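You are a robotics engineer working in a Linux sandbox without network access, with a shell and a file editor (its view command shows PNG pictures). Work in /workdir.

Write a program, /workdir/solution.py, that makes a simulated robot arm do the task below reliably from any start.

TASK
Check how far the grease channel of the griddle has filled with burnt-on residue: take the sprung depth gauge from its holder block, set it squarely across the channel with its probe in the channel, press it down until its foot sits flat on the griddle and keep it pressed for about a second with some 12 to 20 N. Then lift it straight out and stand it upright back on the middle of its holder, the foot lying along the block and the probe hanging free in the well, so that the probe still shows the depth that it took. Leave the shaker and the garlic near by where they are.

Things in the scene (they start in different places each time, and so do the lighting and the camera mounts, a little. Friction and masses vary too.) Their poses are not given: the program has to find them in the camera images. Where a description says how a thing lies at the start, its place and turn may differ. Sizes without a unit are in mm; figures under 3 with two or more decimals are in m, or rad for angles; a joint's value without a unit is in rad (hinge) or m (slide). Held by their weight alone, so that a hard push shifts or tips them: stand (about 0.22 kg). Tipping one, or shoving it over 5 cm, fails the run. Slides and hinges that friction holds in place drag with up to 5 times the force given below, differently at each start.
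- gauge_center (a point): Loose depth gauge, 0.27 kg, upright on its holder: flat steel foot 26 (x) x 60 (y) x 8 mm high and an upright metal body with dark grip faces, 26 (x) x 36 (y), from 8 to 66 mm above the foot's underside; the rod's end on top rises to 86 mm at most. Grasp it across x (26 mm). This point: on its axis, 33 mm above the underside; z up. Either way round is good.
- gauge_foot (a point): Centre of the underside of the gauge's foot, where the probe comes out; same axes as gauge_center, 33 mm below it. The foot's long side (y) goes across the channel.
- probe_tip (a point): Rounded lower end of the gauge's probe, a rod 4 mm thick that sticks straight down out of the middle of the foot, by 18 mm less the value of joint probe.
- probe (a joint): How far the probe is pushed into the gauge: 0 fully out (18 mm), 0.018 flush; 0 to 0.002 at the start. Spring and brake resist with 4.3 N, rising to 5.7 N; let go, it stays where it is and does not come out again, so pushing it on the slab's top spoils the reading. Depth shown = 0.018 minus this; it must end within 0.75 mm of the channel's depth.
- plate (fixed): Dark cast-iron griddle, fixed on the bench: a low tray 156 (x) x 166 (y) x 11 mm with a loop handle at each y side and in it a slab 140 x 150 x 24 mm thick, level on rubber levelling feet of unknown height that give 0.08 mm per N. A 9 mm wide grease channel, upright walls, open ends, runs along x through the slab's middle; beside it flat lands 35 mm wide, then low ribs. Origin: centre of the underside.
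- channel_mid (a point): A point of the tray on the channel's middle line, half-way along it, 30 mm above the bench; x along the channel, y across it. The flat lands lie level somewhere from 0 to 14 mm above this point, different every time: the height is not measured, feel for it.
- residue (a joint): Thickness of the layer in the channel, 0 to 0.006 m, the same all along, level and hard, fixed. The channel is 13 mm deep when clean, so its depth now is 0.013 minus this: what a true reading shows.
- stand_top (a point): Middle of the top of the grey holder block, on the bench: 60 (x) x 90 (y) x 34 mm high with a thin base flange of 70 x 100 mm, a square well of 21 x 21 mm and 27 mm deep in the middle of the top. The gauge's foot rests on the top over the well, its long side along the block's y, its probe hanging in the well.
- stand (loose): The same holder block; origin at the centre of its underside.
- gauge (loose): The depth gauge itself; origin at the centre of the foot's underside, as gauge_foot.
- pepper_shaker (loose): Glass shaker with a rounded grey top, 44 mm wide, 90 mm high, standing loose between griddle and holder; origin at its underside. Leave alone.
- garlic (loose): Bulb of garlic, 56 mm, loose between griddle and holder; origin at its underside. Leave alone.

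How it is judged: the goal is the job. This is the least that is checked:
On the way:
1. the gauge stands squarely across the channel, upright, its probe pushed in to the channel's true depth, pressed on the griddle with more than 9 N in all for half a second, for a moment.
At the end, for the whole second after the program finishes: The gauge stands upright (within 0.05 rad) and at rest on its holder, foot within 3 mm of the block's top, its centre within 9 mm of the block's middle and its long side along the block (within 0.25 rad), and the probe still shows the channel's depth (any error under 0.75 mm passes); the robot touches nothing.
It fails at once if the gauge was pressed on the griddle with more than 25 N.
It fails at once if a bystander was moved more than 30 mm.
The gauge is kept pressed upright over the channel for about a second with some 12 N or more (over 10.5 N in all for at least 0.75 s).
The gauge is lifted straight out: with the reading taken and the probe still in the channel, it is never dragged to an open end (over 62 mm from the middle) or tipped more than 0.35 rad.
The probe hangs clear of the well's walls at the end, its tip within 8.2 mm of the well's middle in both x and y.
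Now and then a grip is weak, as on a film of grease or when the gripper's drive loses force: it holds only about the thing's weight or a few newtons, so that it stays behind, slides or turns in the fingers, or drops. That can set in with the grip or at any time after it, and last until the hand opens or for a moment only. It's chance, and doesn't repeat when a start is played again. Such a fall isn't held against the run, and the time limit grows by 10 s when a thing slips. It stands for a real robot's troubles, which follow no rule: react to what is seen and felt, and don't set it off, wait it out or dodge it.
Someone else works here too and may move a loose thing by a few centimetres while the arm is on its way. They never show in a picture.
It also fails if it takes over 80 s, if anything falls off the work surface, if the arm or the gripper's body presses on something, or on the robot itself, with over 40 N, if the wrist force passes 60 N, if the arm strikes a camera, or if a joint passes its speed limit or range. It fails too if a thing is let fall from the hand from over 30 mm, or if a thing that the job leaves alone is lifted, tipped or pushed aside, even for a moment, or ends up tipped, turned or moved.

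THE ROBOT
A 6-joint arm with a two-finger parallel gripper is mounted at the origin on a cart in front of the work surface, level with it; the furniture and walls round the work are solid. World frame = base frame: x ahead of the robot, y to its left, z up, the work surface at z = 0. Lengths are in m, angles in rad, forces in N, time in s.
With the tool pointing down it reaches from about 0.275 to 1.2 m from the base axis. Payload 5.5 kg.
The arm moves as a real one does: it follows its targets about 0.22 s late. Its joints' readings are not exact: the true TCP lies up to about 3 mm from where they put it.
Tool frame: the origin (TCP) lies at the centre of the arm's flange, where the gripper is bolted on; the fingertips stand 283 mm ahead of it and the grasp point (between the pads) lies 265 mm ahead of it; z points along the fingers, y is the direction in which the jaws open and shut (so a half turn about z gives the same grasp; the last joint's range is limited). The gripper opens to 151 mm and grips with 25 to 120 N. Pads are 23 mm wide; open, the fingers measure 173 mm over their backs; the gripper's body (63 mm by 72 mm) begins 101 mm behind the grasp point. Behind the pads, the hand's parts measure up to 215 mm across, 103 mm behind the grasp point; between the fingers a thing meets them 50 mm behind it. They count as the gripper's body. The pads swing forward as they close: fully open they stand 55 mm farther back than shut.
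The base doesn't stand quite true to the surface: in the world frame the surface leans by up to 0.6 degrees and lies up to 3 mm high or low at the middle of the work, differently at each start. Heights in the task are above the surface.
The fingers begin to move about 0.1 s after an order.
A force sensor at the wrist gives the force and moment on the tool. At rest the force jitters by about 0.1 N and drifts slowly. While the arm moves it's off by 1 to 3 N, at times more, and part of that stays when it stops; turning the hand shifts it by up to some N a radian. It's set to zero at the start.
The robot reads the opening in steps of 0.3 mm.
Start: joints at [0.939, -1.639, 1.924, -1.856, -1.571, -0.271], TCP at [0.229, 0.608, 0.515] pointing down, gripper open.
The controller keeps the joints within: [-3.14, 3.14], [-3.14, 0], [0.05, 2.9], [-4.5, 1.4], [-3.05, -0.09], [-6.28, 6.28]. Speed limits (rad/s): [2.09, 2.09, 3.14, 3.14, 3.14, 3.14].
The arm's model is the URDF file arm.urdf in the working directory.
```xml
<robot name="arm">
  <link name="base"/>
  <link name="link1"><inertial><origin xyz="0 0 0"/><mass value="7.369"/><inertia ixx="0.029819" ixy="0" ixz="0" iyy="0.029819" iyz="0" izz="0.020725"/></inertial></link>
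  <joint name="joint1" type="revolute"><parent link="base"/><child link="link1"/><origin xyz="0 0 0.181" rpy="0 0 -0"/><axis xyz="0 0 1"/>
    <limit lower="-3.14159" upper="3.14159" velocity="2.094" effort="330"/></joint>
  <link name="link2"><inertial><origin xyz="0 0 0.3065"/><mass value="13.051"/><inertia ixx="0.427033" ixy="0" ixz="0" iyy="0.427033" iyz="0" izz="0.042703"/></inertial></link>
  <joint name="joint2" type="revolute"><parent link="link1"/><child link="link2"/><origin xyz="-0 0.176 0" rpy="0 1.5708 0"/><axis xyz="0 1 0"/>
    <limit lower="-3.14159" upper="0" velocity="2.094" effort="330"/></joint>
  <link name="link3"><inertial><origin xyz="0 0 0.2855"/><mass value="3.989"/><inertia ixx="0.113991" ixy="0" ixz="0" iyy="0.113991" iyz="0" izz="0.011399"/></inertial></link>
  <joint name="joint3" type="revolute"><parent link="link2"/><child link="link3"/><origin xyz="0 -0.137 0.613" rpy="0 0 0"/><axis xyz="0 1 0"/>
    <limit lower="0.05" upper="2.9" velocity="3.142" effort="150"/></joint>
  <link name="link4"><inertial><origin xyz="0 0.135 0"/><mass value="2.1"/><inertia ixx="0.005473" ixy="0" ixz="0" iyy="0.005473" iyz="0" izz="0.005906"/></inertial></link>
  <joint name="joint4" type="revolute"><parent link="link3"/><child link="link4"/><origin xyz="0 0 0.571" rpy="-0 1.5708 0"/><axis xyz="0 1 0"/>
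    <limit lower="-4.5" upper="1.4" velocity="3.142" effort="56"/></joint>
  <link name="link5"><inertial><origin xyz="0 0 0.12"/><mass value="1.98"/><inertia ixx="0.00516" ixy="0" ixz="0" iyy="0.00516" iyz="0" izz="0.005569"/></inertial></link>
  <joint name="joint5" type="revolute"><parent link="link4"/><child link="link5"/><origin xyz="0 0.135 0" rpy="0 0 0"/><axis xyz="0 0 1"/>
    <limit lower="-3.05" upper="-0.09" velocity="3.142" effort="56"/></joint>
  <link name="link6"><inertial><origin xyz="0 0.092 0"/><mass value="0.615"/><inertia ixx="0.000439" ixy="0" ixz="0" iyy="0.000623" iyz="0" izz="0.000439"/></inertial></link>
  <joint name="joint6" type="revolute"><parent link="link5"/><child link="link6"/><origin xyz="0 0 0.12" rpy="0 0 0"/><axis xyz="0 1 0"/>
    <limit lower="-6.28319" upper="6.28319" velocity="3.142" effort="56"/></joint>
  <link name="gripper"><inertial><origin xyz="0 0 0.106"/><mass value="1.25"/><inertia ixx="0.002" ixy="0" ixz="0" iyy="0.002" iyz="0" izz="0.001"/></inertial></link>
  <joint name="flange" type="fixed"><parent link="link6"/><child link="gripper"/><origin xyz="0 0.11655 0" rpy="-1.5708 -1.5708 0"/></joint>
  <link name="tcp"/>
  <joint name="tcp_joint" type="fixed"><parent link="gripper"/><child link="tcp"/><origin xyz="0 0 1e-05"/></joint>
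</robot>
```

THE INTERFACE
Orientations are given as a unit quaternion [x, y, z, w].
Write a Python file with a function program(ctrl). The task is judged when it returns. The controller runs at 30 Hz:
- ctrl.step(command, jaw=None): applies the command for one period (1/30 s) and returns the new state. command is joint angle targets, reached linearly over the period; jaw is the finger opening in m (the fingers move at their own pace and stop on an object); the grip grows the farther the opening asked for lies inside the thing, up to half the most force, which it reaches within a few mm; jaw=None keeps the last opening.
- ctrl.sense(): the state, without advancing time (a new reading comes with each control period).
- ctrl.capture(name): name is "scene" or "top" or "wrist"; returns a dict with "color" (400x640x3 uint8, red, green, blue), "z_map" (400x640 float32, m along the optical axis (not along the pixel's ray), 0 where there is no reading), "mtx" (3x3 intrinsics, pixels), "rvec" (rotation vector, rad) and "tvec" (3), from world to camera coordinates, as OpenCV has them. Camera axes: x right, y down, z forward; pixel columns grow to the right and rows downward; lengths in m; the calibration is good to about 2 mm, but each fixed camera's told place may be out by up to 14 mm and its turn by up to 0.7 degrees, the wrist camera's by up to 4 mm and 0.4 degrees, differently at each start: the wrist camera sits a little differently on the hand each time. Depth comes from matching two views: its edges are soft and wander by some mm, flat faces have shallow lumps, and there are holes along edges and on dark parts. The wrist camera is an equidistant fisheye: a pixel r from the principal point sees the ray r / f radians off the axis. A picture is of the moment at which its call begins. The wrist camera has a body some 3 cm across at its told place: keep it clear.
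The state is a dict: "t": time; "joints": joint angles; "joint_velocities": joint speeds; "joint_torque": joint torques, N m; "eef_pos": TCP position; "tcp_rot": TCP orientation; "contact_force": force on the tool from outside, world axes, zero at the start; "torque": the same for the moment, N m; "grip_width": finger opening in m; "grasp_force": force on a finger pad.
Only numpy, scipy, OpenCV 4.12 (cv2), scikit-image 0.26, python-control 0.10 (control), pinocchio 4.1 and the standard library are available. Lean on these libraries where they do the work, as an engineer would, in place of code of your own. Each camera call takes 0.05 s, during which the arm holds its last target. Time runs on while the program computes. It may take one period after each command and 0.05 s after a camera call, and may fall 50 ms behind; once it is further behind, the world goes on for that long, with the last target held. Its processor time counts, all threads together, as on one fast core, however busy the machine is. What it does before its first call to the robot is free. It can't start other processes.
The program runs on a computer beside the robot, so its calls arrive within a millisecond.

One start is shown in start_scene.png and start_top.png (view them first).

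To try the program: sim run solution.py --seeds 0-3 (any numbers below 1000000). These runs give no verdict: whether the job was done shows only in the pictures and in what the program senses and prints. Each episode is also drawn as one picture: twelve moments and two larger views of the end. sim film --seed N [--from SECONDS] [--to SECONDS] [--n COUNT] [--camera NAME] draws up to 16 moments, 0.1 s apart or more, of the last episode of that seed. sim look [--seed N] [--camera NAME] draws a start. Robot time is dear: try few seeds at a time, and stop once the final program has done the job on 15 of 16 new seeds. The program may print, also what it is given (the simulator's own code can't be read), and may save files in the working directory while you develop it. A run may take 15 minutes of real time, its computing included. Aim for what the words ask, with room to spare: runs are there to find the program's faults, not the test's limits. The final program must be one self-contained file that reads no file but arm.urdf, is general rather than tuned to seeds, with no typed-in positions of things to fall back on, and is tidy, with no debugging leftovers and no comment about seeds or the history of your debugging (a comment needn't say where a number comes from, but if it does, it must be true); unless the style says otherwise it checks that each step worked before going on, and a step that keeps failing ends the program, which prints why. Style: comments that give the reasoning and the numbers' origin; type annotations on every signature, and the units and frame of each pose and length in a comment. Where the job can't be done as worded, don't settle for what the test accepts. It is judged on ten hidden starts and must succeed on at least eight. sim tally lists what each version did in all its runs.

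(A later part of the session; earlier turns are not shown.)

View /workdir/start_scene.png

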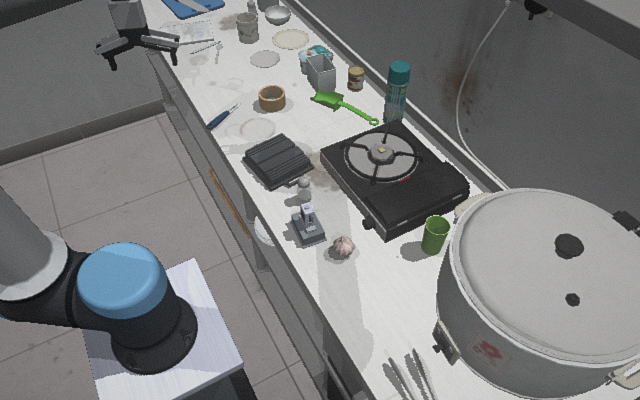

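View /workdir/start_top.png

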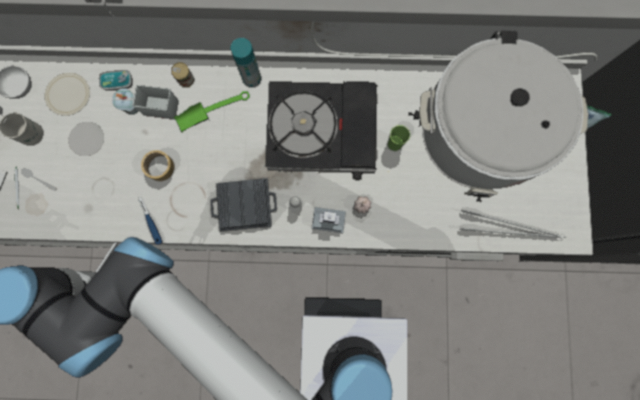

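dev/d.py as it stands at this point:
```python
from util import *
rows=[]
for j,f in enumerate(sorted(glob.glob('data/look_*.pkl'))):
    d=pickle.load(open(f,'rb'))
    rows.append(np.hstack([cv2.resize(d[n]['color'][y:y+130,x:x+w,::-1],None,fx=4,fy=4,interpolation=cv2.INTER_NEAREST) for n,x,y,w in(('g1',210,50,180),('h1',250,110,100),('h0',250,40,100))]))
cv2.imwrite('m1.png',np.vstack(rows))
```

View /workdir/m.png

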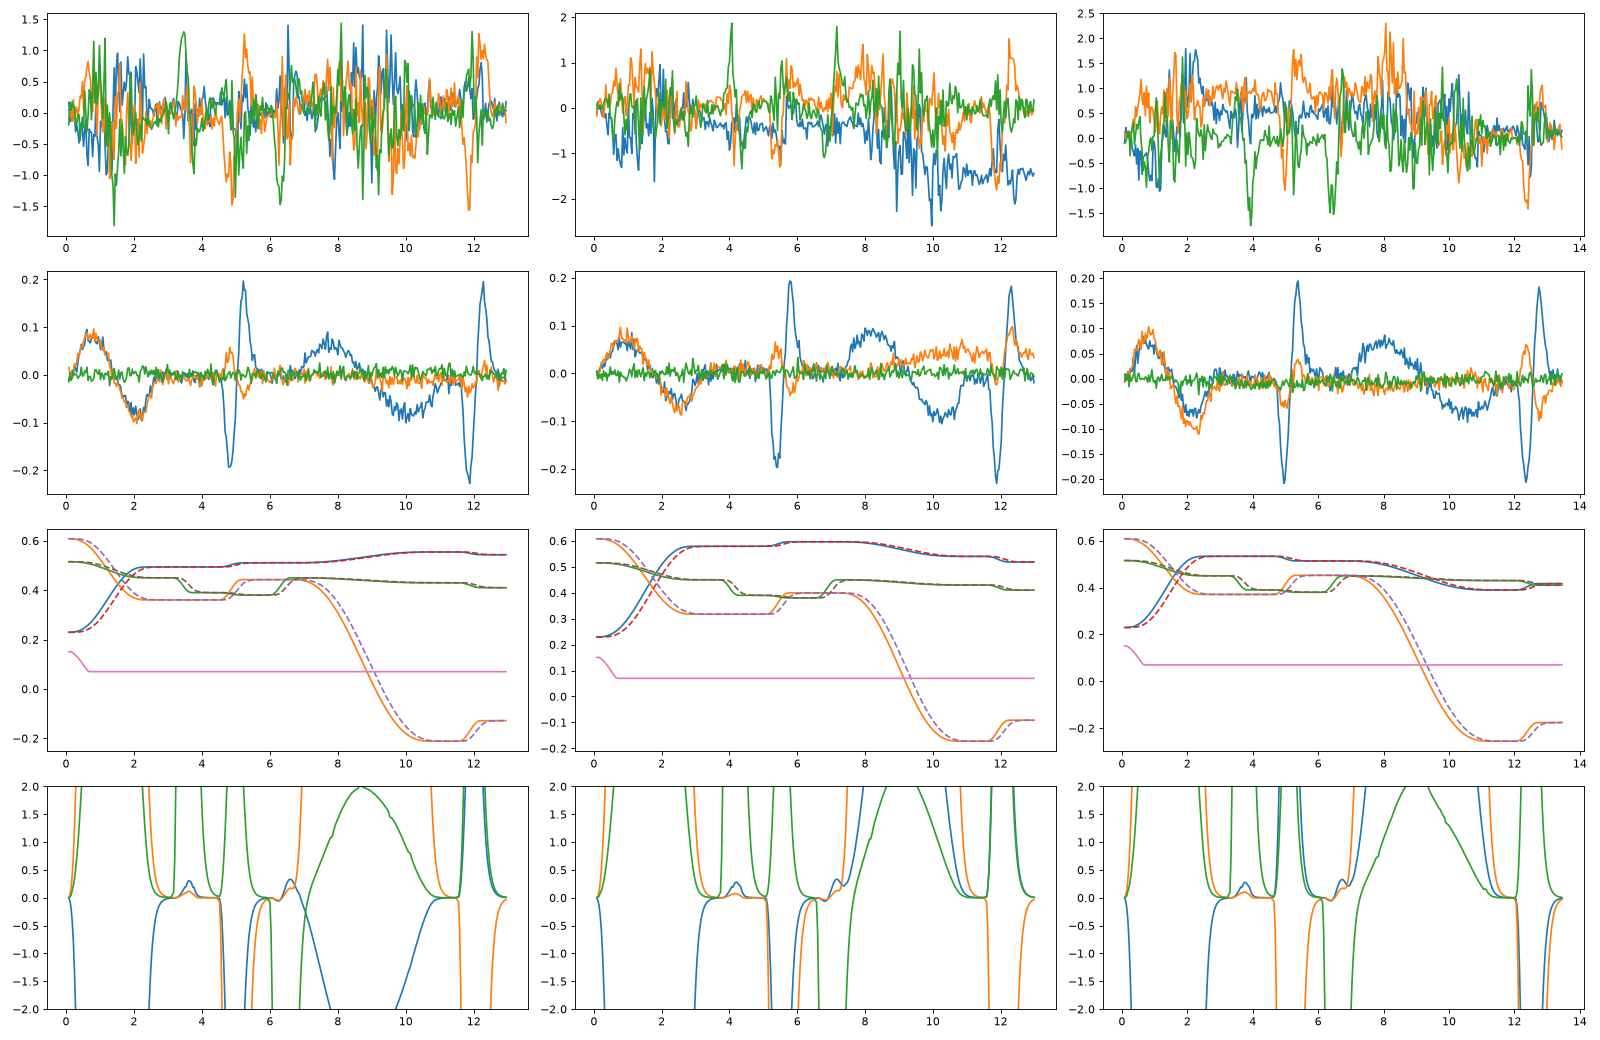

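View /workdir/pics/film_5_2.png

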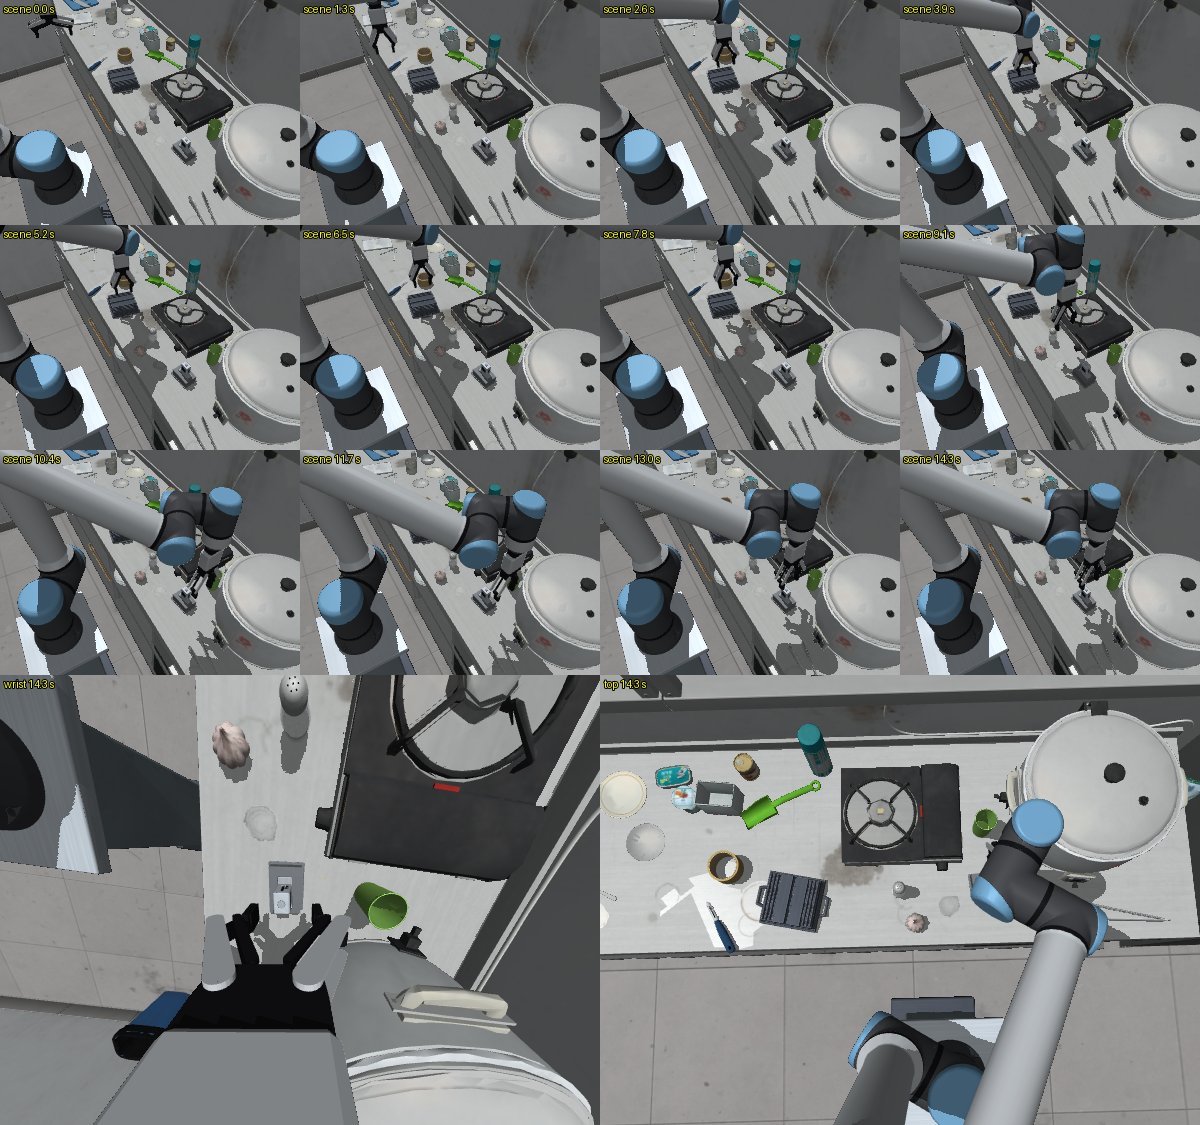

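```bash
cd /workdir; cat > dev/p1.py <<'E'
"""Take a depth reading in the griddle's grease channel and put the gauge back on its holder.

Units are m, rad, N and s. "World" is the robot's base frame. "Tool" is the flange frame: z along
the fingers, y along the jaws, and the wrist camera on its +x side. A pose is a pinocchio SE3 that
maps the thing's own frame (as the task defines it) into the frame named in the comment.

The probe has only 2.5 mm of room on each side in the channel, less than the errors of the arm and
of the cameras' mounts. So gauge and channel are measured in the same wrist depth picture, where
those errors cancel, and heights are finally settled by force. Colour is not used: shadows hide
the edges of the dark griddle.
"""
from __future__ import annotations

from dataclasses import dataclass
from typing import Any, Callable, Sequence

import cv2
import numpy as np
import pinocchio as pin
from scipy import ndimage, optimize
from scipy.spatial.transform import Rotation

Array = np.ndarray
Pose = pin.SE3

DT = 1 / 30                     # s, control period
UP = np.array([0.0, 0.0, 1.0])  # world

# Sizes from the task's description, m. A box is (centre, half sizes) in its thing's own frame.
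GAUGE_BOXES = (((0, 0, 0.004), (0.013, 0.030, 0.004)), ((0, 0, 0.037), (0.013, 0.018, 0.029)))
HOLDER_BOXES = (((0, 0, -0.017), (0.030, 0.045, 0.017)),)  # frame: stand_top
GAUGE_WIDTH = 0.026
GAUGE_TOP = 0.066               # body's top above the foot's underside
PROBE_LENGTH = 0.018
ROD_END = 0.086 - PROBE_LENGTH  # rod's end above the foot's underside with the probe fully out
HOLDER_HEIGHT = 0.034
CHANNEL_HALF = 0.0045
GRASP_POINT = 0.265             # along tool z
PAD_HALF = 0.0115               # along tool x

# Outlines to look for in a height map. A zone is (lowest and highest height above the bench,
# inner and outer rectangle's x by y size), m. The rectangles keep some mm clear of the true
# outlines, because depth edges are soft.
Zone = tuple[float, float, tuple[float, float], tuple[float, float]]
AROUND_HOLDER: Zone = (-0.02, 0.018, (0.076, 0.106), (0.096, 0.126))
GRIDDLE: tuple[Zone, ...] = ((0.020, 0.055, (0.100, 0.110), (0.140, 0.150)),
                             (0.020, 0.055, (0.0, 0.0), (0.100, 0.110)),
                             (-0.02, 0.020, (0.152, 0.162), (0.180, 0.190)))
HOLDER: tuple[Zone, ...] = ((0.024, 0.050, (0.036, 0.046), (0.060, 0.090)), AROUND_HOLDER)
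GAUGE: tuple[Zone, ...] = ((0.080, 0.120, (0.0, 0.0), (0.024, 0.034)),)


class Failure(Exception):
    """A step that cannot be completed; the message says why."""


# ---------------------------------------------------------------------------------- geometry

def upright(position: Array, yaw: float) -> Pose:
    """Level pose at `position` (m), turned by `yaw` (rad) about z; in the frame of `position`."""
    return Pose(pin.exp3(yaw * UP), np.array(position, dtype=float))


def yaw_of(pose: Pose) -> float:
    """Heading (rad) of the pose's x axis in its parent frame."""
    return float(np.arctan2(pose.rotation[1, 0], pose.rotation[0, 0]))


def half_turn(angle: float) -> float:
    """`angle` (rad) folded into +-pi/2: gauge, holder and griddle are the same either way round."""
    return (angle + np.pi / 2) % np.pi - np.pi / 2


def raised(pose: Pose, height: float) -> Pose:
    """`pose` (world) moved straight up by `height` (m)."""
    return Pose(pose.rotation, pose.translation + height * UP)


def into(pose: Pose, points: Array) -> Array:
    """`points` (n x 3, m, in the pose's parent frame) expressed in the pose's own frame."""
    return (points - pose.translation) @ pose.rotation


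def box_distance(points: Array, boxes: Sequence[Any]) -> Array:
    """Signed distance (m) of `points` (... x 3, m, the boxes' frame) from the union of `boxes`."""
    gaps = [np.abs(points - centre) - half for centre, half in boxes]
    return np.min([np.linalg.norm(np.maximum(g, 0), axis=-1) + np.minimum(g.max(axis=-1), 0)
                   for g in gaps], axis=0)


# -------------------------------------------------------------------------------- perception

@dataclass
class Scan:
    """One depth picture as a point cloud."""
    points: Array  # n x 3, m, world
    eye: Array     # camera's place, m, world

    @staticmethod
    def of(picture: dict[str, Array], fisheye: bool) -> Scan:
        """Back-project every pixel that has a reading."""
        mtx, depth = picture["mtx"], picture["z_map"]
        row, col = np.nonzero(depth)
        x, y = (col - mtx[0, 2]) / mtx[0, 0], (row - mtx[1, 2]) / mtx[1, 1]
        if fisheye:  # equidistant: the distance from the principal point is the ray's angle
            angle = np.maximum(np.hypot(x, y), 1e-9)
            stretch = np.tan(angle) / angle
            x, y = x * stretch, y * stretch
        to_camera = cv2.Rodrigues(picture["rvec"])[0]
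        eye = -to_camera.T @ picture["tvec"]
        rays = np.column_stack([x, y, np.ones_like(x)])
        return Scan(rays * depth[row, col, None] @ to_camera + eye, eye)

    def around(self, centre: Array, radius: float) -> Array:
        """Points (m, world) within a square of half size `radius` (m) about `centre` (m, world)."""
        p = self.points
        return p[(np.abs(p[:, 0] - centre[0]) < radius) & (np.abs(p[:, 1] - centre[1]) < radius)]


def fit_bench(points: Array) -> Array:
    """The bench's plane z = a x + b y + c in world, as (a, b, c), from `points` (m, world)."""
    near = points[np.abs(points[:, 2]) < 0.035][::5]  # lean, height and camera errors together
    if len(near) < 100:
        raise Failure("the bench is not in the picture")
    design = np.column_stack([near[:, :2], np.ones(len(near))])
    keep = np.abs(near[:, 2] - np.percentile(near[:, 2], 35)) < 0.015
    for tolerance in (0.010, 0.006, 0.004, 0.004):  # shed the things that lie on it
        plane = np.linalg.lstsq(design[keep], near[keep, 2], rcond=None)[0]
        keep = np.abs(design @ plane - near[:, 2]) < tolerance
    return plane


class HeightMap:
    """Heights above the bench on a world grid, in which outlines are searched."""
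    CELL = 0.003  # m, about one pixel of the top camera

    def __init__(self, points: Array, ceiling: float) -> None:
        """Grid `points` (m, world), leaving out those over `ceiling` (m above the bench)."""
        self.bench = fit_bench(points)
        height = points[:, 2] - points[:, :2] @ self.bench[:2] - self.bench[2]
        keep = height < ceiling
        self.corner = points[keep, :2].min(axis=0)  # m, world
        cells = np.rint((points[keep, :2] - self.corner) / self.CELL).astype(int)
        self.height = np.full(cells.max(axis=0) + 1, -np.inf, np.float32)
        np.maximum.at(self.height, tuple(cells.T), height[keep].astype(np.float32))

    def find(self, zones: Sequence[Zone], yaws: Array) -> tuple[Pose, float]:
        """Best pose (world, on the bench) of an outline among `yaws` (rad), and its match, 0 to 1.

        The match is the mean over the zones of the share of seen cells with the right height, so
        hidden parts don't count against a place unless more than half of a zone is hidden.
        """
        reach = int(max(np.hypot(*zone[3]) for zone in zones) / 2 / self.CELL) + 1
        x, y = np.mgrid[-reach:reach + 1, -reach:reach + 1] * self.CELL
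        seen = np.isfinite(self.height).astype(np.float32)
        bands = [((self.height > z[0]) & (self.height < z[1])).astype(np.float32) for z in zones]
        best = (-1.0, 0.0, np.zeros(2))
        for yaw in yaws:
            across = 2 * np.abs(x * np.cos(yaw) + y * np.sin(yaw))
            along = 2 * np.abs(y * np.cos(yaw) - x * np.sin(yaw))
            match = np.zeros_like(seen)
            for band, (_, _, inner, outer) in zip(bands, zones):
                mask = ((across < outer[0]) & (along < outer[1])
                        & ((across >= inner[0]) | (along >= inner[1])))
                kernel = (mask / mask.sum()).astype(np.float32)
                right, visible = (cv2.filter2D(image, -1, kernel, borderType=cv2.BORDER_CONSTANT)
                                  for image in (band, seen))
                match += right / np.maximum(visible, 0.5) / len(zones)
            if match.max() > best[0]:
                cell = np.unravel_index(match.argmax(), match.shape)
                best = (float(match.max()), float(yaw), self.corner + np.array(cell) * self.CELL)
        score, yaw, xy = best
        return upright(np.append(xy, xy @ self.bench[:2] + self.bench[2]), yaw), score


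def fit_boxes(points: Array, boxes: Sequence[Any], guess: Pose,
              free: Sequence[int]) -> tuple[Pose, int]:
    """Refine `guess` so that `boxes` lie on `points` (m; poses are in the points' frame).

    `free` picks what may change among the thing's own x, y, z, roll, pitch, yaw. Also returns
    how many points end up on the surface.
    """
    pose = guess
    for scale in (0.003, 0.001):  # m; the second is the wrist camera's depth noise, rounded up
        local = into(pose, points)
        local = local[box_distance(local, boxes) < 4 * scale]
        if len(local) < 50:
            return pose, 0
        local = local[::len(local) // 1500 + 1]

        def change(values: Array) -> Pose:
            full = np.zeros(6)
            full[list(free)] = values
            return Pose(pin.exp3(full[3:]), full[:3])

        fit = optimize.least_squares(
            lambda values: box_distance(into(change(values), local), boxes) / scale,
            np.zeros(len(free)), loss="cauchy", ftol=1e-4, max_nfev=25,
            x_scale=np.array([0.001] * 3 + [0.03] * 3)[list(free)])
        pose = pose * change(fit.x)
    return pose, int((np.abs(box_distance(into(pose, points), boxes)) < 0.0015).sum())


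def fit_channel(scan: Scan, guess: Pose) -> tuple[Pose, float] | None:
    """The channel's middle at the lands' level (world, z normal to them) and its depth (m).

    Each ray is followed to the lands' plane. One that enters the channel there goes on to the
    floor or to the far wall, which gives a depth profile that is unbiased in a slanting view.
    `guess` (world) must be good to about 8 mm; None if no channel is there.
    """
    local, eye = into(guess, scan.around(guess.translation, 0.1)), into(guess, scan.eye)
    local = local[(np.abs(local[:, 0]) < 0.058) & (np.abs(local[:, 1]) < 0.030)
                  & (np.abs(local[:, 2]) < 0.020)]
    if len(local) < 1000:
        return None
    design = np.column_stack([local[:, :2], np.ones(len(local))])
    lands = np.abs(local[:, 2] - np.median(local[:, 2])) < 0.003
    for _ in range(2):
        plane = np.linalg.lstsq(design[lands], local[lands, 2], rcond=None)[0]
        lands = np.abs(design @ plane - local[:, 2]) < 0.002
    sunk = design @ plane - local[:, 2]
    slant = (local[:, :2] - eye[:2]) / (eye[2] - local[:, 2:])  # sideways run per unit of descent
    entry = local[:, :2] - slant * sunk[:, None]
    deep = sunk > 0.004
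    if deep.sum() < 100:
        return None
    run = float(np.median(slant[deep, 1]))
    grid = np.arange(-0.012, 0.012, 0.0001)  # m across the channel

    def misfit(values: Array) -> Array:
        offset, turn, depth = values
        to_wall = (CHANNEL_HALF - grid * np.copysign(1, run)) / max(abs(run), 1e-3)
        profile = np.where(np.abs(grid) < CHANNEL_HALF, np.minimum(depth, to_wall), 0)
        soft = ndimage.gaussian_filter1d(profile, 8)  # 0.8 mm, about one pixel
        return (np.interp(entry[:, 1] - offset - turn * entry[:, 0], grid, soft) - sunk) / 0.001

    turn, offset = np.polyfit(entry[deep, 0], entry[deep, 1], 1)
    fit = optimize.least_squares(misfit, [offset, turn, 0.010], loss="soft_l1", ftol=1e-4,
                                 x_scale=[0.001, 0.02, 0.001], max_nfev=25)
    offset, turn, depth = fit.x
    if not 0.005 < depth < 0.016 or np.mean(np.abs(fit.fun[deep]) < 2.5) < 0.6:  # 7-13 mm is real
        return None
    lean = pin.exp3(np.array([plane[1], -plane[0], 0.0]))
    middle = np.array([0.0, offset, plane[1] * offset + plane[2]])
    return guess * Pose(lean @ pin.exp3(np.arctan(turn) * UP), middle), float(depth)
E
cat > dev/t1.py <<'E'
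import glob,pickle,time
from p1 import *
np.set_printoptions(precision=1,suppress=True)
cv2.setNumThreads(1)
def show(n,p,*a): print('  ',n,p.translation*1000,Rotation.from_matrix(p.rotation).as_euler('xyz')*1000,*a)
for f in sorted(glob.glob('data/look_*.pkl')):
    d=pickle.load(open(f,'rb')); t=time.process_time()
    p=Scan.of(d['top'],False).points; r=np.hypot(p[:,0],p[:,1]); p=p[(p[:,0]>0.275)&(r<1.0)&(p[:,2]>-.04)]
    m=HeightMap(p,.15); g,s=m.find(GRIDDLE,np.arange(-np.pi/2,np.pi/2,.1)); show('grid',g,s)
    h,s=m.find(HOLDER+GAUGE,np.arange(-np.pi/2,np.pi/2,.15)); show('hold',h,s,time.process_time()-t,m.height.shape)
    for n in('g0','g1','g2'):
        t=time.process_time(); sc=Scan.of(d[n],True); m=HeightMap(sc.around(g.translation,.15),.08)
        g2,s=m.find(GRIDDLE,yaw_of(g)+np.arange(-.15,.16,.05)); show(n,g2,s)
        if n=='g0': g3=g2
        c=fit_channel(sc,raised(g3,.037)); show(n,*c,time.process_time()-t); print(fit_channel(sc,raised(g3,.037)*upright([0,0,0],np.pi/2)))
    for n in('h0','h1'):
        t=time.process_time(); sc=Scan.of(d[n],True); p=sc.around(h.translation,.13); m=HeightMap(p,.12)
        h2,s=m.find(HOLDER,np.arange(-np.pi/2,np.pi/2,.1)); show(n,h2,s)
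        h3,k=fit_boxes(p,HOLDER_BOXES,raised(h2,.034),(0,1,2,5)); show(n,h3,k)
        g4,k=fit_boxes(p,GAUGE_BOXES,h3,(0,1,2,5)); show(n,g4,k,time.process_time()-t)
        g4,k=fit_boxes(p,GAUGE_BOXES,h3,range(6)); show(n,g4,k)
        s=d[n]['s']; T=Pose(Rotation.from_quat(s['tcp_rot']).as_matrix(),s['eef_pos']); L=into(T,sc.points)
        L=L[(abs(L[:,0])<.025)&(L[:,2]>.245)&(L[:,2]<.268)&(abs(L[:,1])>.025)&(abs(L[:,1])<.055)]
        for sg in(1,-1):
            Q=L[L[:,1]*sg>0]; print('     pad',len(Q),np.percentile(Q[:,1]*sg,[10,25,50])*1000,np.percentile(Q[:,0],[5,50,75,90])*1000)
E
python dev/t1.py
```

```text
   grid [511.4 442.4   8.2] [   0.     0.  -170.8] 0.9950191974639893
   hold [ 547.4 -130.6    1.8] [ 0.   0.  79.2] 0.9625324010848999 1.9616545820000002 (225, 604)
   g0 [499.6 433.4   3.4] [   0.     0.  -220.8] 0.9996988773345947
   g0 [499.8 434.4  41.8] [  10.5   -2.8 -214.1] 0.008442607946165652 0.2638415049999998
None
   g1 [499.5 433.4   3.3] [   0.     0.  -220.8] 0.9974627494812012
   g1 [499.8 434.4  41.7] [   9.7   -3.8 -216. ] 0.00858583975767174 0.2854965300000001
None
   g2 [499.5 433.4   3.3] [   0.     0.  -220.8] 0.968620777130127
   g2 [499.9 435.   41.5] [   9.1   -3.  -217.6] 0.008689910558474907 0.29230297699999985
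None
   h0 [ 534.5 -134.6   -0.9] [  0.    0.  129.2] 0.9828431606292725
   h0 [ 538.2 -133.3   33.4] [  0.    0.  116.3] 2503
   h0 [ 539.3 -134.4   33.2] [  0.    0.  174.1] 1434 0.7343086010000004
   h0 [ 541.4 -134.    33.2] [  9.7 -83.8 147.1] 1513
     pad 218 [36.1 36.7 39.6] [-7.1  7.2  8.   8.3]
     pad 372 [33.6 33.9 34.4] [-13.    3.2   7.4   8.4]
   h1 [ 537.5 -137.6   -0.9] [  0.    0.  129.2] 0.9685282111167908
   h1 [ 537.9 -132.6   33.4] [ 0.   0.  93.7] 2594
   h1 [ 539.2 -134.9   33.1] [  0.    0.  216.7] 1742 0.6490043869999997
   h1 [ 541.4 -133.6   32.9] [ 17.5 -84.1 225.1] 1830
     pad 187 [36.1 37.2 39.8] [-9.1  7.1  7.9  8.2]
     pad 313 [33.6 33.9 34.3] [-15.4   2.8   7.5   8.1]
   grid [597.3 398.9   4.3] [   0.     0.  -270.8] 0.9930654764175415
   hold [519.3 -93.1   1.2] [  0.    0.  229.2] 0.9646643400192261 2.049396669 (240, 588)
   g0 [585.3 392.9   7.4] [   0.     0.  -220.8] 0.9993621110916138
   g0 [585.4 393.2  48.7] [  10.2    7.8 -250. ] 0.0072903553347754444 0.30379406999999947
None
   g1 [585.3 392.9   7.4] [   0.     0.  -220.8] 0.9948420524597168
   g1 [585.4 393.2  48.7] [   5.8    6.7 -252.4] 0.007529701864956957 0.2819182439999999
None
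   g2 [585.3 389.9   7.4] [   0.     0.  -270.8] 0.9594687223434448
   g2 [585.5 393.6  48.7] [   7.5    7.2 -242.5] 0.007610698080420105 0.29821258800000017
None
   h0 [515.3 -97.    4.1] [  0.    0.  329.2] 0.9902439117431641
   h0 [516.  -95.   38.3] [  0.    0.  311.8] 2704
   h0 [518.3 -95.8  38.2] [  0.    0.  357.9] 1502 0.6017360949999997
   h0 [519.5 -95.4  38.1] [  3.9 -57.6 324.3] 1545
     pad 210 [36.1 36.8 39.7] [-6.7  7.9  8.4  8.7]
     pad 326 [33.6 33.9 34.3] [-12.8   4.7   7.6   8.2]
   h1 [ 515.3 -100.     4.2] [  0.    0.  329.2] 0.9525937438011169
   h1 [515.8 -93.7  38.4] [  0.    0.  306.8] 2830
   h1 [518.8 -96.   38.4] [  0.   0. 436.] 1768 0.6261392230000009
   h1 [520.3 -94.4  38.2] [ 19.  -59.5 443.3] 1835
     pad 193 [36.4 37.6 40. ] [-0.4  8.   8.5  8.8]
     pad 346 [33.2 33.6 34.1] [-13.1   4.8   7.8   8.5]
   grid [513.9 452.7  -1.6] [  0.    0.  229.2] 0.989702582359314
   hold [ 417.9 -177.3   -6.1] [   0.     0.  -220.8] 0.9656357765197754 1.9689402629999986 (229, 597)
   g0 [523.  431.7   3.1] [  0.    0.  229.2] 0.9969485998153687
   g0 [523.2 430.6  37.8] [  4.    8.5 221.9] 0.010244181797469422 0.28499205900000035
None
   g1 [522.9 431.7   2.9] [  0.    0.  229.2] 0.9944131374359131
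   g1 [523.2 430.6  37.6] [  1.8   8.8 219.2] 0.010396344089937922 0.2722128109999993
None
   g2 [522.9 428.7   3. ] [  0.    0.  229.2] 0.9759935140609741
   g2 [523.  431.4  37.6] [  1.2   8.5 221.7] 0.010541158923165681 0.28609763099999874
None
   h0 [ 423.4 -202.3    3.6] [   0.     0.  -370.8] 0.992682933807373
   h0 [ 425.3 -199.4   37.8] [   0.     0.  -342.3] 2665
   h0 [ 426.4 -200.    37.6] [   0.     0.  -280.5] 1438 0.5697993050000001
   h0 [ 428.2 -200.4   37.6] [   4.1  -50.3 -258.7] 1487
     pad 198 [32.8 33.6 36.4] [-2.1  8.8  9.4  9.7]
     pad 381 [36.8 37.1 37.5] [-11.9   3.9   8.8   9.7]
   h1 [ 422.9 -202.2    3.7] [   0.     0.  -370.8] 0.9445229768753052
   h1 [ 422.8 -197.    37.8] [   0.     0.  -433.5] 2355
   h1 [ 422.5 -197.9   37.6] [   0.    0. -434.] 1603 0.6143885770000015
   h1 [ 420.6 -196.1   37.7] [   1.2   68.6 -542. ] 1628
     pad 204 [32.8 33.6 36.8] [-3.8  8.7  9.3  9.5]
     pad 377 [37.  37.2 37.5] [-10.4   4.7   8.9   9.7]
```

```bash
cd /workdir; cat > dev/p2.py <<'E'
from p1 import *
def fit_block(scan: Scan, guess: Pose, half: tuple[float, float], drop: float):
    local, eye = into(guess, scan.around(guess.translation, 0.09)), into(guess, scan.eye)
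    face = (np.abs(local[:, 0]) < half[0]) & (np.abs(local[:, 1]) < half[1]) & (np.abs(local[:, 2]) < 0.006)
    if face.sum() < 100: return None
    top = np.median(local[face, 2])
    local = local[local[:, 2] < top + 0.004]
    levels = top - np.linspace(0, drop / 2, 3)[:, None, None]
    track = eye[:2] + (local[:, :2] - eye[:2]) * (eye[2] - levels) / (eye[2] - local[:, 2:])
    hit = local[:, 2] > top - drop / 2
    def outside(v, track):
        c, s = np.cos(v[2]), np.sin(v[2])
        return (np.abs((track - v[:2]) @ np.array([[c, -s], [s, c]])) - np.array(half)-v[3]).max(axis=2).min(axis=0)
    v = np.zeros(4)
    for soft in (0.002, 0.0007):
        edge = np.abs(outside(v, track)) < 5 * soft
        fit = optimize.least_squares(lambda v: 0.5 - 0.5 * np.tanh(outside(v, track[:, edge]) / (2*soft)) - hit[edge], v, x_scale=[.001,.001,.03,.001], ftol=1e-4, max_nfev=20)
        v = fit.x
    return guess * upright(np.array([v[0], v[1], top]), v[2]), v[3]*1000, np.mean(np.abs(fit.fun) < .5)
E
cat > dev/t2.py <<'E'
import glob,pickle,time
from p2 import *
np.set_printoptions(precision=1,suppress=True)
cv2.setNumThreads(1)
def show(n,p,*a): print('  ',n,p.translation*1000,Rotation.from_matrix(p.rotation).as_euler('xyz')*1000,*a)
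for f in sorted(glob.glob('data/look_*.pkl')):
    d=pickle.load(open(f,'rb')); print(f)
    for n in('h0','h1'):
        t=time.process_time(); sc=Scan.of(d[n],True); p=sc.around(d['h'][0],.13); m=HeightMap(p,.12)
        h2,s=m.find(HOLDER,np.arange(-np.pi/2,np.pi/2,.15)); g2,s2=m.find(GAUGE,[yaw_of(h2)]); t=time.process_time()
        h3,*k=fit_block(sc,raised(h2,.034),(.03,.045),.034); show(n+' holder',h3,k)
        g4,*k=fit_block(sc,raised(h3,.066),(.013,.018),.062); show(n+' gauge ',g4,k,time.process_time()-t)
        L=into(raised(g4,-.066),p); F=L[(abs(L[:,0])<.009)&(abs(L[:,1]-.018)<.004)&(L[:,2]>.015)&(L[:,2]<.06)]
        if n=='h1': print('     face',len(F),np.polyfit(F[:,2]-.037,F[:,1],1)*1000, 'knob',np.median(L[(np.hypot(L[:,0],L[:,1])<.005)&(L[:,2]>.06)&(L[:,2]<.09),2])*1000)
E
python dev/t2.py
```

```text
data/look_1799218892200.pkl
   h0 holder [ 536.9 -133.4   33.3] [  0.   0. 104.] [np.float64(-0.1200320586989645), np.float64(0.9711884753901561)]
   h0 gauge  [ 537.4 -135.8   99.2] [  0.    0.  139.6] [np.float64(-0.3083507232436847), np.float64(0.9443911792905082)] 0.17853711100000003
   h1 holder [ 536.6 -133.2   33.3] [ 0.   0.  96.8] [np.float64(-0.12233275676931227), np.float64(0.9423706614276359)]
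   h1 gauge  [ 536.5 -135.    99.1] [  0.    0.  162.5] [np.float64(-0.34757751489975297), np.float64(0.9550763701707098)] 0.19416593699999996
     face 236 [-16.4  17.7] knob 69.99101782981865
data/look_1799218892604.pkl
   h0 holder [514.3 -94.8  38.2] [  0.    0.  305.6] [np.float64(0.1331415048823588), np.float64(0.9635241301907969)]
   h0 gauge  [516.7 -97.1 104.3] [  0.    0.  228.2] [np.float64(-0.34514210298976067), np.float64(0.974145891043398)] 0.19100262200000007
   h1 holder [514.6 -94.8  38.4] [  0.    0.  299.9] [np.float64(0.11105274996934517), np.float64(0.9634146341463414)]
   h1 gauge  [516.6 -96.4 104.4] [  0.    0.  256.5] [np.float64(-0.6604396774068321), np.float64(0.9437340153452686)] 0.17713274199999995
     face 247 [-20.1  17.2] knob 69.76362960842339
data/look_1799218893276.pkl
   h0 holder [ 423.7 -199.2   37.8] [   0.     0.  -329.7] [np.float64(-0.003598064966000998), np.float64(0.9455252918287937)]
   h0 gauge  [ 425.4 -199.5  103.5] [   0.     0.  -296.8] [np.float64(-0.02867736224291658), np.float64(0.9323715058611362)] 0.16708289899999995
   h1 holder [ 423.5 -199.4   37.8] [   0.     0.  -339.1] [np.float64(-0.19705094046193342), np.float64(0.9699769053117783)]
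   h1 gauge  [ 425.4 -198.8  103.6] [   0.     0.  -292.2] [np.float64(-0.32976704880885527), np.float64(0.9441944194419442)] 0.1740454360000001
     face 280 [ 9.8 17.4] knob 69.6766074399501
```

```bash
cd /workdir; python - <<'E'
s=open('dev/p1.py').read()
a=s.index('def fit_boxes'); b=s.index('def fit_channel')
new='''def fit_block(scan: Scan, guess: Pose, half: tuple[float, float], drop: float) -> Pose | None:
    """Pose (world) of the middle of a standing block's top, from its silhouette; None if no fit.

    `half` is the top's half size and `drop` its height over its surroundings (m); `guess` (world)
    must be good to about 6 mm. A soft depth edge is true at half its height, so each pixel above
    that level should be a ray that meets the block's upper half, and no other pixel should.
    """
    local, eye = into(guess, scan.around(guess.translation, 0.09)), into(guess, scan.eye)
    face = np.all(np.abs(local) < (*half, 0.006), axis=1)
    if face.sum() < 100:
        return None
    top = np.median(local[face, 2])
    local = local[local[:, 2] < top + 0.004]  # higher things hide the block: they say nothing
    hit = local[:, 2] > top - drop / 2
    levels = top - np.linspace(0, drop / 2, 3)[:, None, None]
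    tracks = eye[:2] + (local[:, :2] - eye[:2]) * (eye[2] - levels) / (eye[2] - local[:, 2:])

    def outside(values: Array, rays: Array) -> Array:
        """By how much (m) each ray misses the block placed at x, y, yaw = `values`."""
        turned = (rays - values[:2]) @ pin.exp3(values[2] * UP)[:2, :2]
        return (np.abs(turned) - half).max(axis=2).min(axis=0)

    place = np.zeros(3)
    for blur in (0.004, 0.0014):  # m; first wide to catch the edges, then about a pixel
        edge = np.abs(outside(place, tracks)) < 2.5 * blur
        if edge.sum() < 50:
            return None
        rays, wanted = tracks[:, edge], hit[edge]
        fit = optimize.least_squares(
            lambda values: 0.5 - 0.5 * np.tanh(outside(values, rays) / blur) - wanted,
            place, x_scale=[0.001, 0.001, 0.03], ftol=1e-4, max_nfev=20)
        place = fit.x
    if np.mean(np.abs(fit.fun) < 0.5) < 0.8:  # a true fit has over 0.9 of the edge pixels right
        return None
    return guess * upright(np.array([place[0], place[1], top]), place[2])


def fit_held(points: Array, guess: Pose, may_turn: bool) -> Pose | None:
    """Refine the held gauge's pose (tool) on `points` (m, tool); None if they don't show it.

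    Between flat pads it can only slide and turn in their plane. The fit uses what the camera sees
    as clean faces: the near end of the body, the near strip of its top and the foot's shoulder.
    """
    pose = guess
    for noise in (0.002, 0.0007):  # m; the second is the wrist camera's depth noise
        local = into(pose, points)
        local = local[(local[:, 1] > 0.010) & (box_distance(local, GAUGE_BOXES) < 3 * noise)]
        if len(local) < 150:
            return None

        def change(values: Array) -> Pose:
            turn = values[2] if may_turn else 0.0
            return Pose(pin.exp3(np.array([turn, 0.0, 0.0])), np.array([0.0, values[0], values[1]]))

        count = 3 if may_turn else 2
        fit = optimize.least_squares(
            lambda values: box_distance(into(change(values), local), GAUGE_BOXES) / noise,
            np.zeros(count), loss="soft_l1", x_scale=[0.001, 0.001, 0.03][:count], ftol=1e-4)
        pose = pose * change(fit.x)
    return pose


'''
s=s[:a]+new+s[b:]
s=s.replace("CELL = 0.003  # m, about one pixel of the top camera","CELL = 0.004  # m, a little over one pixel of the top camera")
s=s.replace('HOLDER_BOXES = (((0, 0, -0.017), (0.030, 0.045, 0.017)),)  # frame: stand_top\n','')
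s+='''

# ------------------------------------------------------------------------------------- robot

GRASP_HEIGHT = 0.038  # m above the foot: over the centre of mass, the raised rod clear of the hand
# Tool pose in the gauge's frame: fingers down, jaws along its x, camera on its +y side.
GRIP = Pose(np.array([[0.0, 1.0, 0.0], [1.0, 0.0, 0.0], [0.0, 0.0, -1.0]]),
            (GRASP_HEIGHT + GRASP_POINT) * UP)
JAW_OPEN = 0.070      # m: 22 mm of room on each side of the gauge
JAW_SHUT = 0.010      # m: far enough inside the gauge for the full grip


class Robot:
    """Cartesian motion and sensing on top of the joint controller."""

    def __init__(self, ctrl: Any) -> None:
        self.model = pin.buildModelFromUrdf("arm.urdf")
        self.data = self.model.createData()
        self.frame = self.model.getFrameId("tcp")
        self.ctrl = ctrl
        self.state = ctrl.sense()
        self.joints = np.array(self.state["joints"])  # rad, last command
        self.target = self.tool                       # last commanded tool pose, world
        self.jaw = JAW_OPEN                           # m, commanded opening
        self.camera_error = np.zeros(3)               # m, tool: where things seem, less where they are

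    @property
    def tool(self) -> Pose:
        """Measured tool pose, world."""
        return Pose(Rotation.from_quat(self.state["tcp_rot"]).as_matrix(),
                    np.array(self.state["eef_pos"]))

    @property
    def force(self) -> Array:
        """Wrist force, N, world."""
        return np.array(self.state["contact_force"])

    def step(self, target: Pose) -> None:
        """Command the tool pose `target` (world), close to the last one, for one period."""
        joints = self.joints.copy()
        for _ in range(10):  # Newton's method, from the last command so as to keep its posture
            jacobian = pin.computeFrameJacobian(self.model, self.data, joints, self.frame)
            reached = pin.updateFramePlacement(self.model, self.data, self.frame)
            error = pin.log6(reached.actInv(target)).vector
            if np.abs(error).max() < 1e-7:
                break
            joints += np.linalg.solve(jacobian, error)
        if (np.abs(error).max() > 1e-4
                or np.any(np.abs(joints - self.joints) > 0.8 * DT * self.model.velocityLimit)
                or np.any(joints < self.model.lowerPositionLimit)
                or np.any(joints > self.model.upperPositionLimit)):
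            raise Failure("the way leads out of the arm's reach")
        self.joints, self.target = joints, target
        self.state = self.ctrl.step(joints, self.jaw)

    def wait(self, seconds: float) -> Array:
        """Hold the target; returns the mean wrist force meanwhile (N, world)."""
        forces = []
        for _ in range(max(1, round(seconds / DT))):
            self.step(self.target)
            forces.append(self.force)
        return np.mean(forces, axis=0)

    def settle(self) -> None:
        """Wait until the lagging arm is within 0.15 mm of its target, a second at most."""
        for _ in range(30):
            self.step(self.target)
            if np.linalg.norm(self.tool.translation - self.target.translation) < 0.00015:
                return

    def move(self, goal: Pose, speed: float = 0.35, guard: float = np.inf) -> bool:
        """Move the tool straight to `goal` (world), at `speed` (m/s) at most.

        Stops and returns False if the wrist force changes by more than `guard` (N).
        """
        start, free = self.target, self.force
        shift, turn = goal.translation - start.translation, pin.log3(goal.rotation @ start.rotation.T)
        length, angle = np.linalg.norm(shift), np.linalg.norm(turn)
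        # A minimum-jerk move peaks at 1.875 L/T and 5.8 L/T^2. Kept to 0.6 m/s^2 and 1 rad/s, it
        # adds little to the load on the grip.
        seconds = max(1.875 * length / speed, np.sqrt(5.8 * length / 0.6), 1.875 * angle, 0.1)
        for u in np.linspace(0, 1, int(seconds / DT) + 2)[1:]:
            part = u ** 3 * (10 - 15 * u + 6 * u * u)
            self.step(Pose(pin.exp3(part * turn) @ start.rotation, start.translation + part * shift))
            if np.linalg.norm(self.force - free) > guard:
                self.step(pin.SE3.Interpolate(self.target, self.tool, 0.2))
                return False
        return True

    def lower(self, distance: float, speed: float, free: Array, limit: float) -> bool:
        """Creep down by `distance` (m) at `speed` (m/s); True if stopped by a touch.

        A touch is an upward force of `limit` (N) over `free` (N, world) in two readings running.
        """
        start, count = self.target, 0
        for gone in np.linspace(0, distance, int(distance / speed / DT) + 2)[1:]:
            self.step(raised(start, -gone))
            count = count + 1 if self.force[2] - free[2] > limit else 0
            if count == 2:
                self.step(raised(self.target, self.tool.translation[2] - self.target.translation[2]))
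                return True
        return False

    def set_jaw(self, opening: float) -> None:
        """Order `opening` (m) and wait until the fingers have stopped, two seconds at most."""
        self.jaw = opening
        self.wait(0.2)  # they start 0.1 s after the order
        for _ in range(18):
            before = self.state["grip_width"]
            self.wait(0.1)
            if abs(self.state["grip_width"] - before) < 0.0002:
                return

    def scan(self) -> Scan:
        """Wrist depth picture, taken at rest."""
        self.settle()
        scan = Scan.of(self.ctrl.capture("wrist"), fisheye=True)
        error = self.tool.rotation @ self.camera_error
        return Scan(scan.points - error, scan.eye - error)

    def calibrate_camera(self, scan: Scan) -> None:
        """Take the wrist camera's sideways error from where `scan` shows the open pads."""
        local = into(self.tool, scan.points)
        gap = np.abs(local[:, 1]) - self.state["grip_width"] / 2
        pads = local[(np.abs(local[:, 0]) < 0.025) & (np.abs(gap - 0.005) < 0.015)
                     & (np.abs(local[:, 2] - GRASP_POINT + 0.008) < 0.012)]
        sides = [side * pads[side * pads[:, 1] > 0, 1] for side in (1, -1)]
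        if min(map(len, sides)) > 50:  # else the told place, good to 4 mm, has to do
            inner = [np.percentile(side, 20) for side in sides]
            self.camera_error[1] += (inner[0] - inner[1]) / 2
            print("pads", np.round([np.percentile(pads[:, 0], 90) * 1000, self.camera_error[1] * 1000], 2))


# --------------------------------------------------------------------------------------- job

ALL_YAWS = np.arange(-np.pi / 2, np.pi / 2, 0.15)  # rad
GOOD_MATCH = 0.8      # true outlines match to over 0.9
CARRY_HEIGHT = 0.135  # m, foot over bench: the probe's tip passes 27 mm over the 90 mm shaker
LOOK_HEIGHT = 0.075   # m over the grasp pose: the fingertips pass over the rod's end
TRIES = 4


class Job:
    """The steps of the job and what has been found out so far."""

    def __init__(self, ctrl: Any) -> None:
        self.robot = Robot(ctrl)
        self.channel = Pose.Identity()  # middle of the channel at the lands' level, world
        self.holder = Pose.Identity()   # middle of the holder's top, world
        self.held = GRIP.inverse()      # gauge's foot, tool
        self.bench = 0.0                # m, world z of the bench by the holder
        self.depth = 0.0                # m, the channel's depth as the camera sees it

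    def say(self, text: str) -> None:
        print(f"{self.robot.state['t']:5.1f} s  {text}")

    def tool_for(self, foot: Pose, height: float = 0.0) -> Pose:
        """Tool pose (world) that puts the held gauge `height` (m) over the pose `foot` (world)."""
        return raised(foot, height) * self.held.inverse()

    def travel(self, foot: Pose) -> None:
        """Rise to the carrying height and go over `foot` (world)."""
        robot, level = self.robot, self.bench + CARRY_HEIGHT
        short = level - (robot.target * self.held).translation[2]
        if short > 0.003:
            robot.move(raised(robot.target, short))
        if not robot.move(self.tool_for(foot, level - foot.translation[2]), guard=15.0):
            raise Failure("the hand met an obstacle on its way")

    def survey(self) -> Pose:
        """Find holder and griddle roughly, from above; returns the griddle's pose (world)."""
        for _ in range(TRIES):
            points = Scan.of(self.robot.ctrl.capture("top"), fisheye=False).points
            in_reach = (points[:, 0] > 0.275) & (np.hypot(points[:, 0], points[:, 1]) < 1.1)
            heights = HeightMap(points[in_reach & (points[:, 2] > -0.04)], ceiling=0.15)
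            griddle, griddle_match = heights.find(GRIDDLE, ALL_YAWS[np.abs(ALL_YAWS) < 0.85])
            holder, holder_match = heights.find(HOLDER + GAUGE, ALL_YAWS)
            if min(griddle_match, holder_match) > GOOD_MATCH:
                self.holder, self.bench = raised(holder, HOLDER_HEIGHT), holder.translation[2]
                return griddle
        raise Failure("the top camera shows no griddle, or no holder with a gauge")

    def find_channel(self, griddle: Pose) -> None:
        """Measure the channel from close by with the empty hand; `griddle` (world) is rough."""
        self.travel(griddle)
        for _ in range(TRIES):
            scan = self.robot.scan()
            heights = HeightMap(scan.around(griddle.translation, 0.15), ceiling=0.08)
            slab, _ = heights.find(GRIDDLE, yaw_of(griddle) + np.arange(-0.2, 0.21, 0.05))
            for turn in (0.0, np.pi / 2):  # the slab is nearly square: its outline leaves this open
                middle = upright(slab.translation + 0.037 * UP, half_turn(yaw_of(slab) + turn))
                found = fit_channel(scan, middle)  # the lands are 30 to 44 mm high
                if found:
                    self.channel, self.depth = found
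                    self.robot.calibrate_camera(scan)
                    self.say(f"channel found, about {self.depth * 1000:.1f} mm deep")
                    return
        raise Failure("no channel is to be seen in the griddle")

    def find_holder(self, scan: Scan) -> bool:
        """Update the holder's pose from `scan`; it may have been moved by some cm."""
        points = scan.around(self.holder.translation, 0.16)
        heights = HeightMap(points, ceiling=0.055)
        rough, match = heights.find(HOLDER, ALL_YAWS)
        lean = Pose(pin.exp3(np.array([heights.bench[1], -heights.bench[0], 0.0])) @ rough.rotation,
                    rough.translation + HOLDER_HEIGHT * UP)
        fine = fit_block(scan, lean, (0.030, 0.045), HOLDER_HEIGHT) if match > 0.7 else None
        print("holder", round(match, 2), fine and (fine.translation * 1000).round(1), fine and round(yaw_of(fine), 3))
        if fine is not None:
            self.holder, self.bench = fine, rough.translation[2]
        return fine is not None

    def find_standing(self, scan: Scan, support: Pose) -> Pose | None:
        """Foot pose (world) of the gauge that stands upright near `support` (world), if it does."""
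        local = into(support, scan.around(support.translation, 0.05))
        top = local[np.abs(local[:, 2] - GAUGE_TOP) < 0.003]
        if len(top) < 200:
            return None
        middle = np.append(np.median(top[:, :2], axis=0), GAUGE_TOP)
        for turn in (0.0, 0.4, -0.4):
            found = fit_block(scan, support * upright(middle, turn), (0.013, 0.018), 0.060)
            if found is not None:
                return found * upright(-GAUGE_TOP * UP, 0.0)
        return None

    def find_held(self, scan: Scan) -> tuple[float, float]:
        """Update the gauge's pose in the hand; returns how far it has slid (m) and turned (rad)."""
        robot, before = self.robot, self.held
        if abs(robot.state["grip_width"] - GAUGE_WIDTH) > 0.003:
            raise Failure("the gauge has dropped out of the hand")
        local = into(robot.tool, scan.around(robot.tool.translation, 0.1))
        local = local[(np.abs(local[:, 1]) < 0.008) & (np.abs(local[:, 0]) < 0.06)
                      & (np.abs(local[:, 2] - GRASP_POINT) < 0.08)]
        free = fit_held(local, before, may_turn=True)
        fixed = fit_held(local, before, may_turn=False)
        if free is None or fixed is None:
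            raise Failure("the gauge is not to be seen in the hand")
        turned = float(pin.log3(before.rotation.T @ free.rotation)[0])
        self.held = free if abs(turned) > 0.04 else fixed
        slid = float(np.linalg.norm(self.held.act(GRASP_HEIGHT * UP) - before.act(GRASP_HEIGHT * UP)))
        g = into(self.held, local)
        rod = np.median(g[(np.hypot(g[:, 0], g[:, 1]) < 0.005) & (g[:, 2] > 0.06), 2])
        self.say(f"held {(self.held.translation * 1000).round(1)} slid {slid * 1000:.1f} turned {turned:.3f} rod {rod * 1000:.2f} grip {robot.state['grasp_force']:.1f}")
        return slid, abs(turned)

    def pick(self) -> None:
        robot = self.robot
        self.travel(self.holder)
        robot.move(raised(self.holder, LOOK_HEIGHT) * GRIP)
        scan = robot.scan()
        if not self.find_holder(scan):
            raise Failure("no holder")
        gauge = self.find_standing(scan, self.holder)
        print("gauge", (gauge.translation * 1000).round(1), yaw_of(gauge))
        robot.move(raised(gauge, LOOK_HEIGHT) * GRIP)
        robot.move(gauge * GRIP, 0.1, guard=8.0)
        gauge = self.find_standing(robot.scan(), self.holder)
        print("gauge", (gauge.translation * 1000).round(1), yaw_of(gauge))
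        robot.set_jaw(JAW_SHUT)
        self.find_held(robot.scan())
        robot.move(raised(robot.target, 0.012), 0.04)
        self.find_held(robot.scan())

    def press(self) -> None:
        robot = self.robot
        self.travel(self.channel)
        robot.move(self.tool_for(self.channel, PROBE_LENGTH + 0.012))
        for _ in range(2):
            scan = robot.scan()
            self.find_held(scan)
            found = fit_channel(scan, self.channel)
            print("channel", found and ((self.channel.actInv(found[0]).translation * 1000).round(2), found[1]))
        if found:
            self.channel = Pose(self.channel.rotation, found[0].translation)
        robot.move(self.tool_for(self.channel, PROBE_LENGTH + 0.003))
        robot.settle()
        free = robot.wait(0.3)
        if robot.lower(0.008, 0.004, free, 2.0):
            raise Failure("land")
        robot.lower(0.011, 0.006, free, 9.0)
        held = 0
        while held < 36:
            push = robot.force[2] - free[2]
            held = held + 1 if 13 < push < 19 else 0
            robot.step(raised(robot.target, -0.00018 * (16 - push) * DT))
            sunk = self.channel.translation[2] - (robot.tool * self.held).translation[2]
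            if sunk > 0.005:
                raise Failure("slides")
        self.say(f"pressed {push:.1f} N, sunk {sunk * 1000:.2f}")
        self.find_held(robot.scan())
        robot.move(raised(robot.target, 0.006), 0.02)
        self.find_held(robot.scan())

    def put_back(self) -> None:
        robot = self.robot
        self.travel(self.holder)
        for height in (PROBE_LENGTH + 0.010, 0.004):
            scan = robot.scan()
            self.find_held(scan)
            self.find_holder(scan)
            robot.move(self.tool_for(self.holder, height), 0.15)
        robot.settle()
        free = robot.wait(0.2)
        touched = robot.lower(0.008, 0.003, free, 3.0)
        self.say(f"down {touched} {(self.holder.actInv(robot.tool * self.held).translation * 1000).round(1)}")
        robot.set_jaw(JAW_OPEN)
        robot.move(raised(robot.target, LOOK_HEIGHT), 0.15)
        scan = robot.scan()
        self.find_holder(scan)
        gauge = self.holder.actInv(self.find_standing(scan, self.holder))
        self.say(f"final {(gauge.translation * 1000).round(1)} {yaw_of(gauge):.3f}")


def program(ctrl: Any) -> None:
    """Do the job, or print why it could not be done."""
    cv2.setNumThreads(1)  # all threads' time counts, so more of them gain nothing
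    job = Job(ctrl)
    try:
        job.find_channel(job.survey())
        job.pick()
        job.press()
        job.put_back()
    except Failure as reason:
        job.say(f"gave up: {reason}")
'''
open('solution.py','w').write(s)
E
cat > dev/wrap.py <<'E'

import pickle as _pk, time as _t
_program=program
class _W:
    def __init__(s,c): s.c=c; s.log=[]; s.pics=[]; s.last=None
    def sense(s): s.last=s.c.sense(); return s.last
    def step(s,q,jaw=None):
        s.last=s.c.step(q,jaw); s.log.append(dict(s.last,q=np.array(q),jaw=jaw)); return s.last
    def capture(s,n):
        p=s.c.capture(n); s.pics.append(dict(p,name=n,s=s.last)); return p
def program(ctrl):
    w=_W(ctrl)
    try: _program(w)
    finally:
        f=f'data/run_{int(_t.time()*1000)}.pkl'; print(f); _pk.dump((w.log,w.pics),open(f,'wb'))
E
cat solution.py dev/wrap.py > dev/run.py; sim run dev/run.py --seeds 0-1
```

```text
seed 0: ran (2.18 s, 0.83 s of it while the program computed)
  peaks (forces smoothed over 0.04 s; joint_speed as a share of its limit): {'wrist_N': 0.04, 'joint_speed': 0.0}
  printed:
      0.0 s  gave up: the way leads out of the arm's reach
    data/run_1799219321016.pkl
seed 1: ran (2.08 s, 0.73 s of it while the program computed)
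  peaks (forces smoothed over 0.04 s; joint_speed as a share of its limit): {'wrist_N': 0.04, 'joint_speed': 0.0}
  printed:
      0.0 s  gave up: the way leads out of the arm's reach
    data/run_1799219320999.pkl
2 run
```

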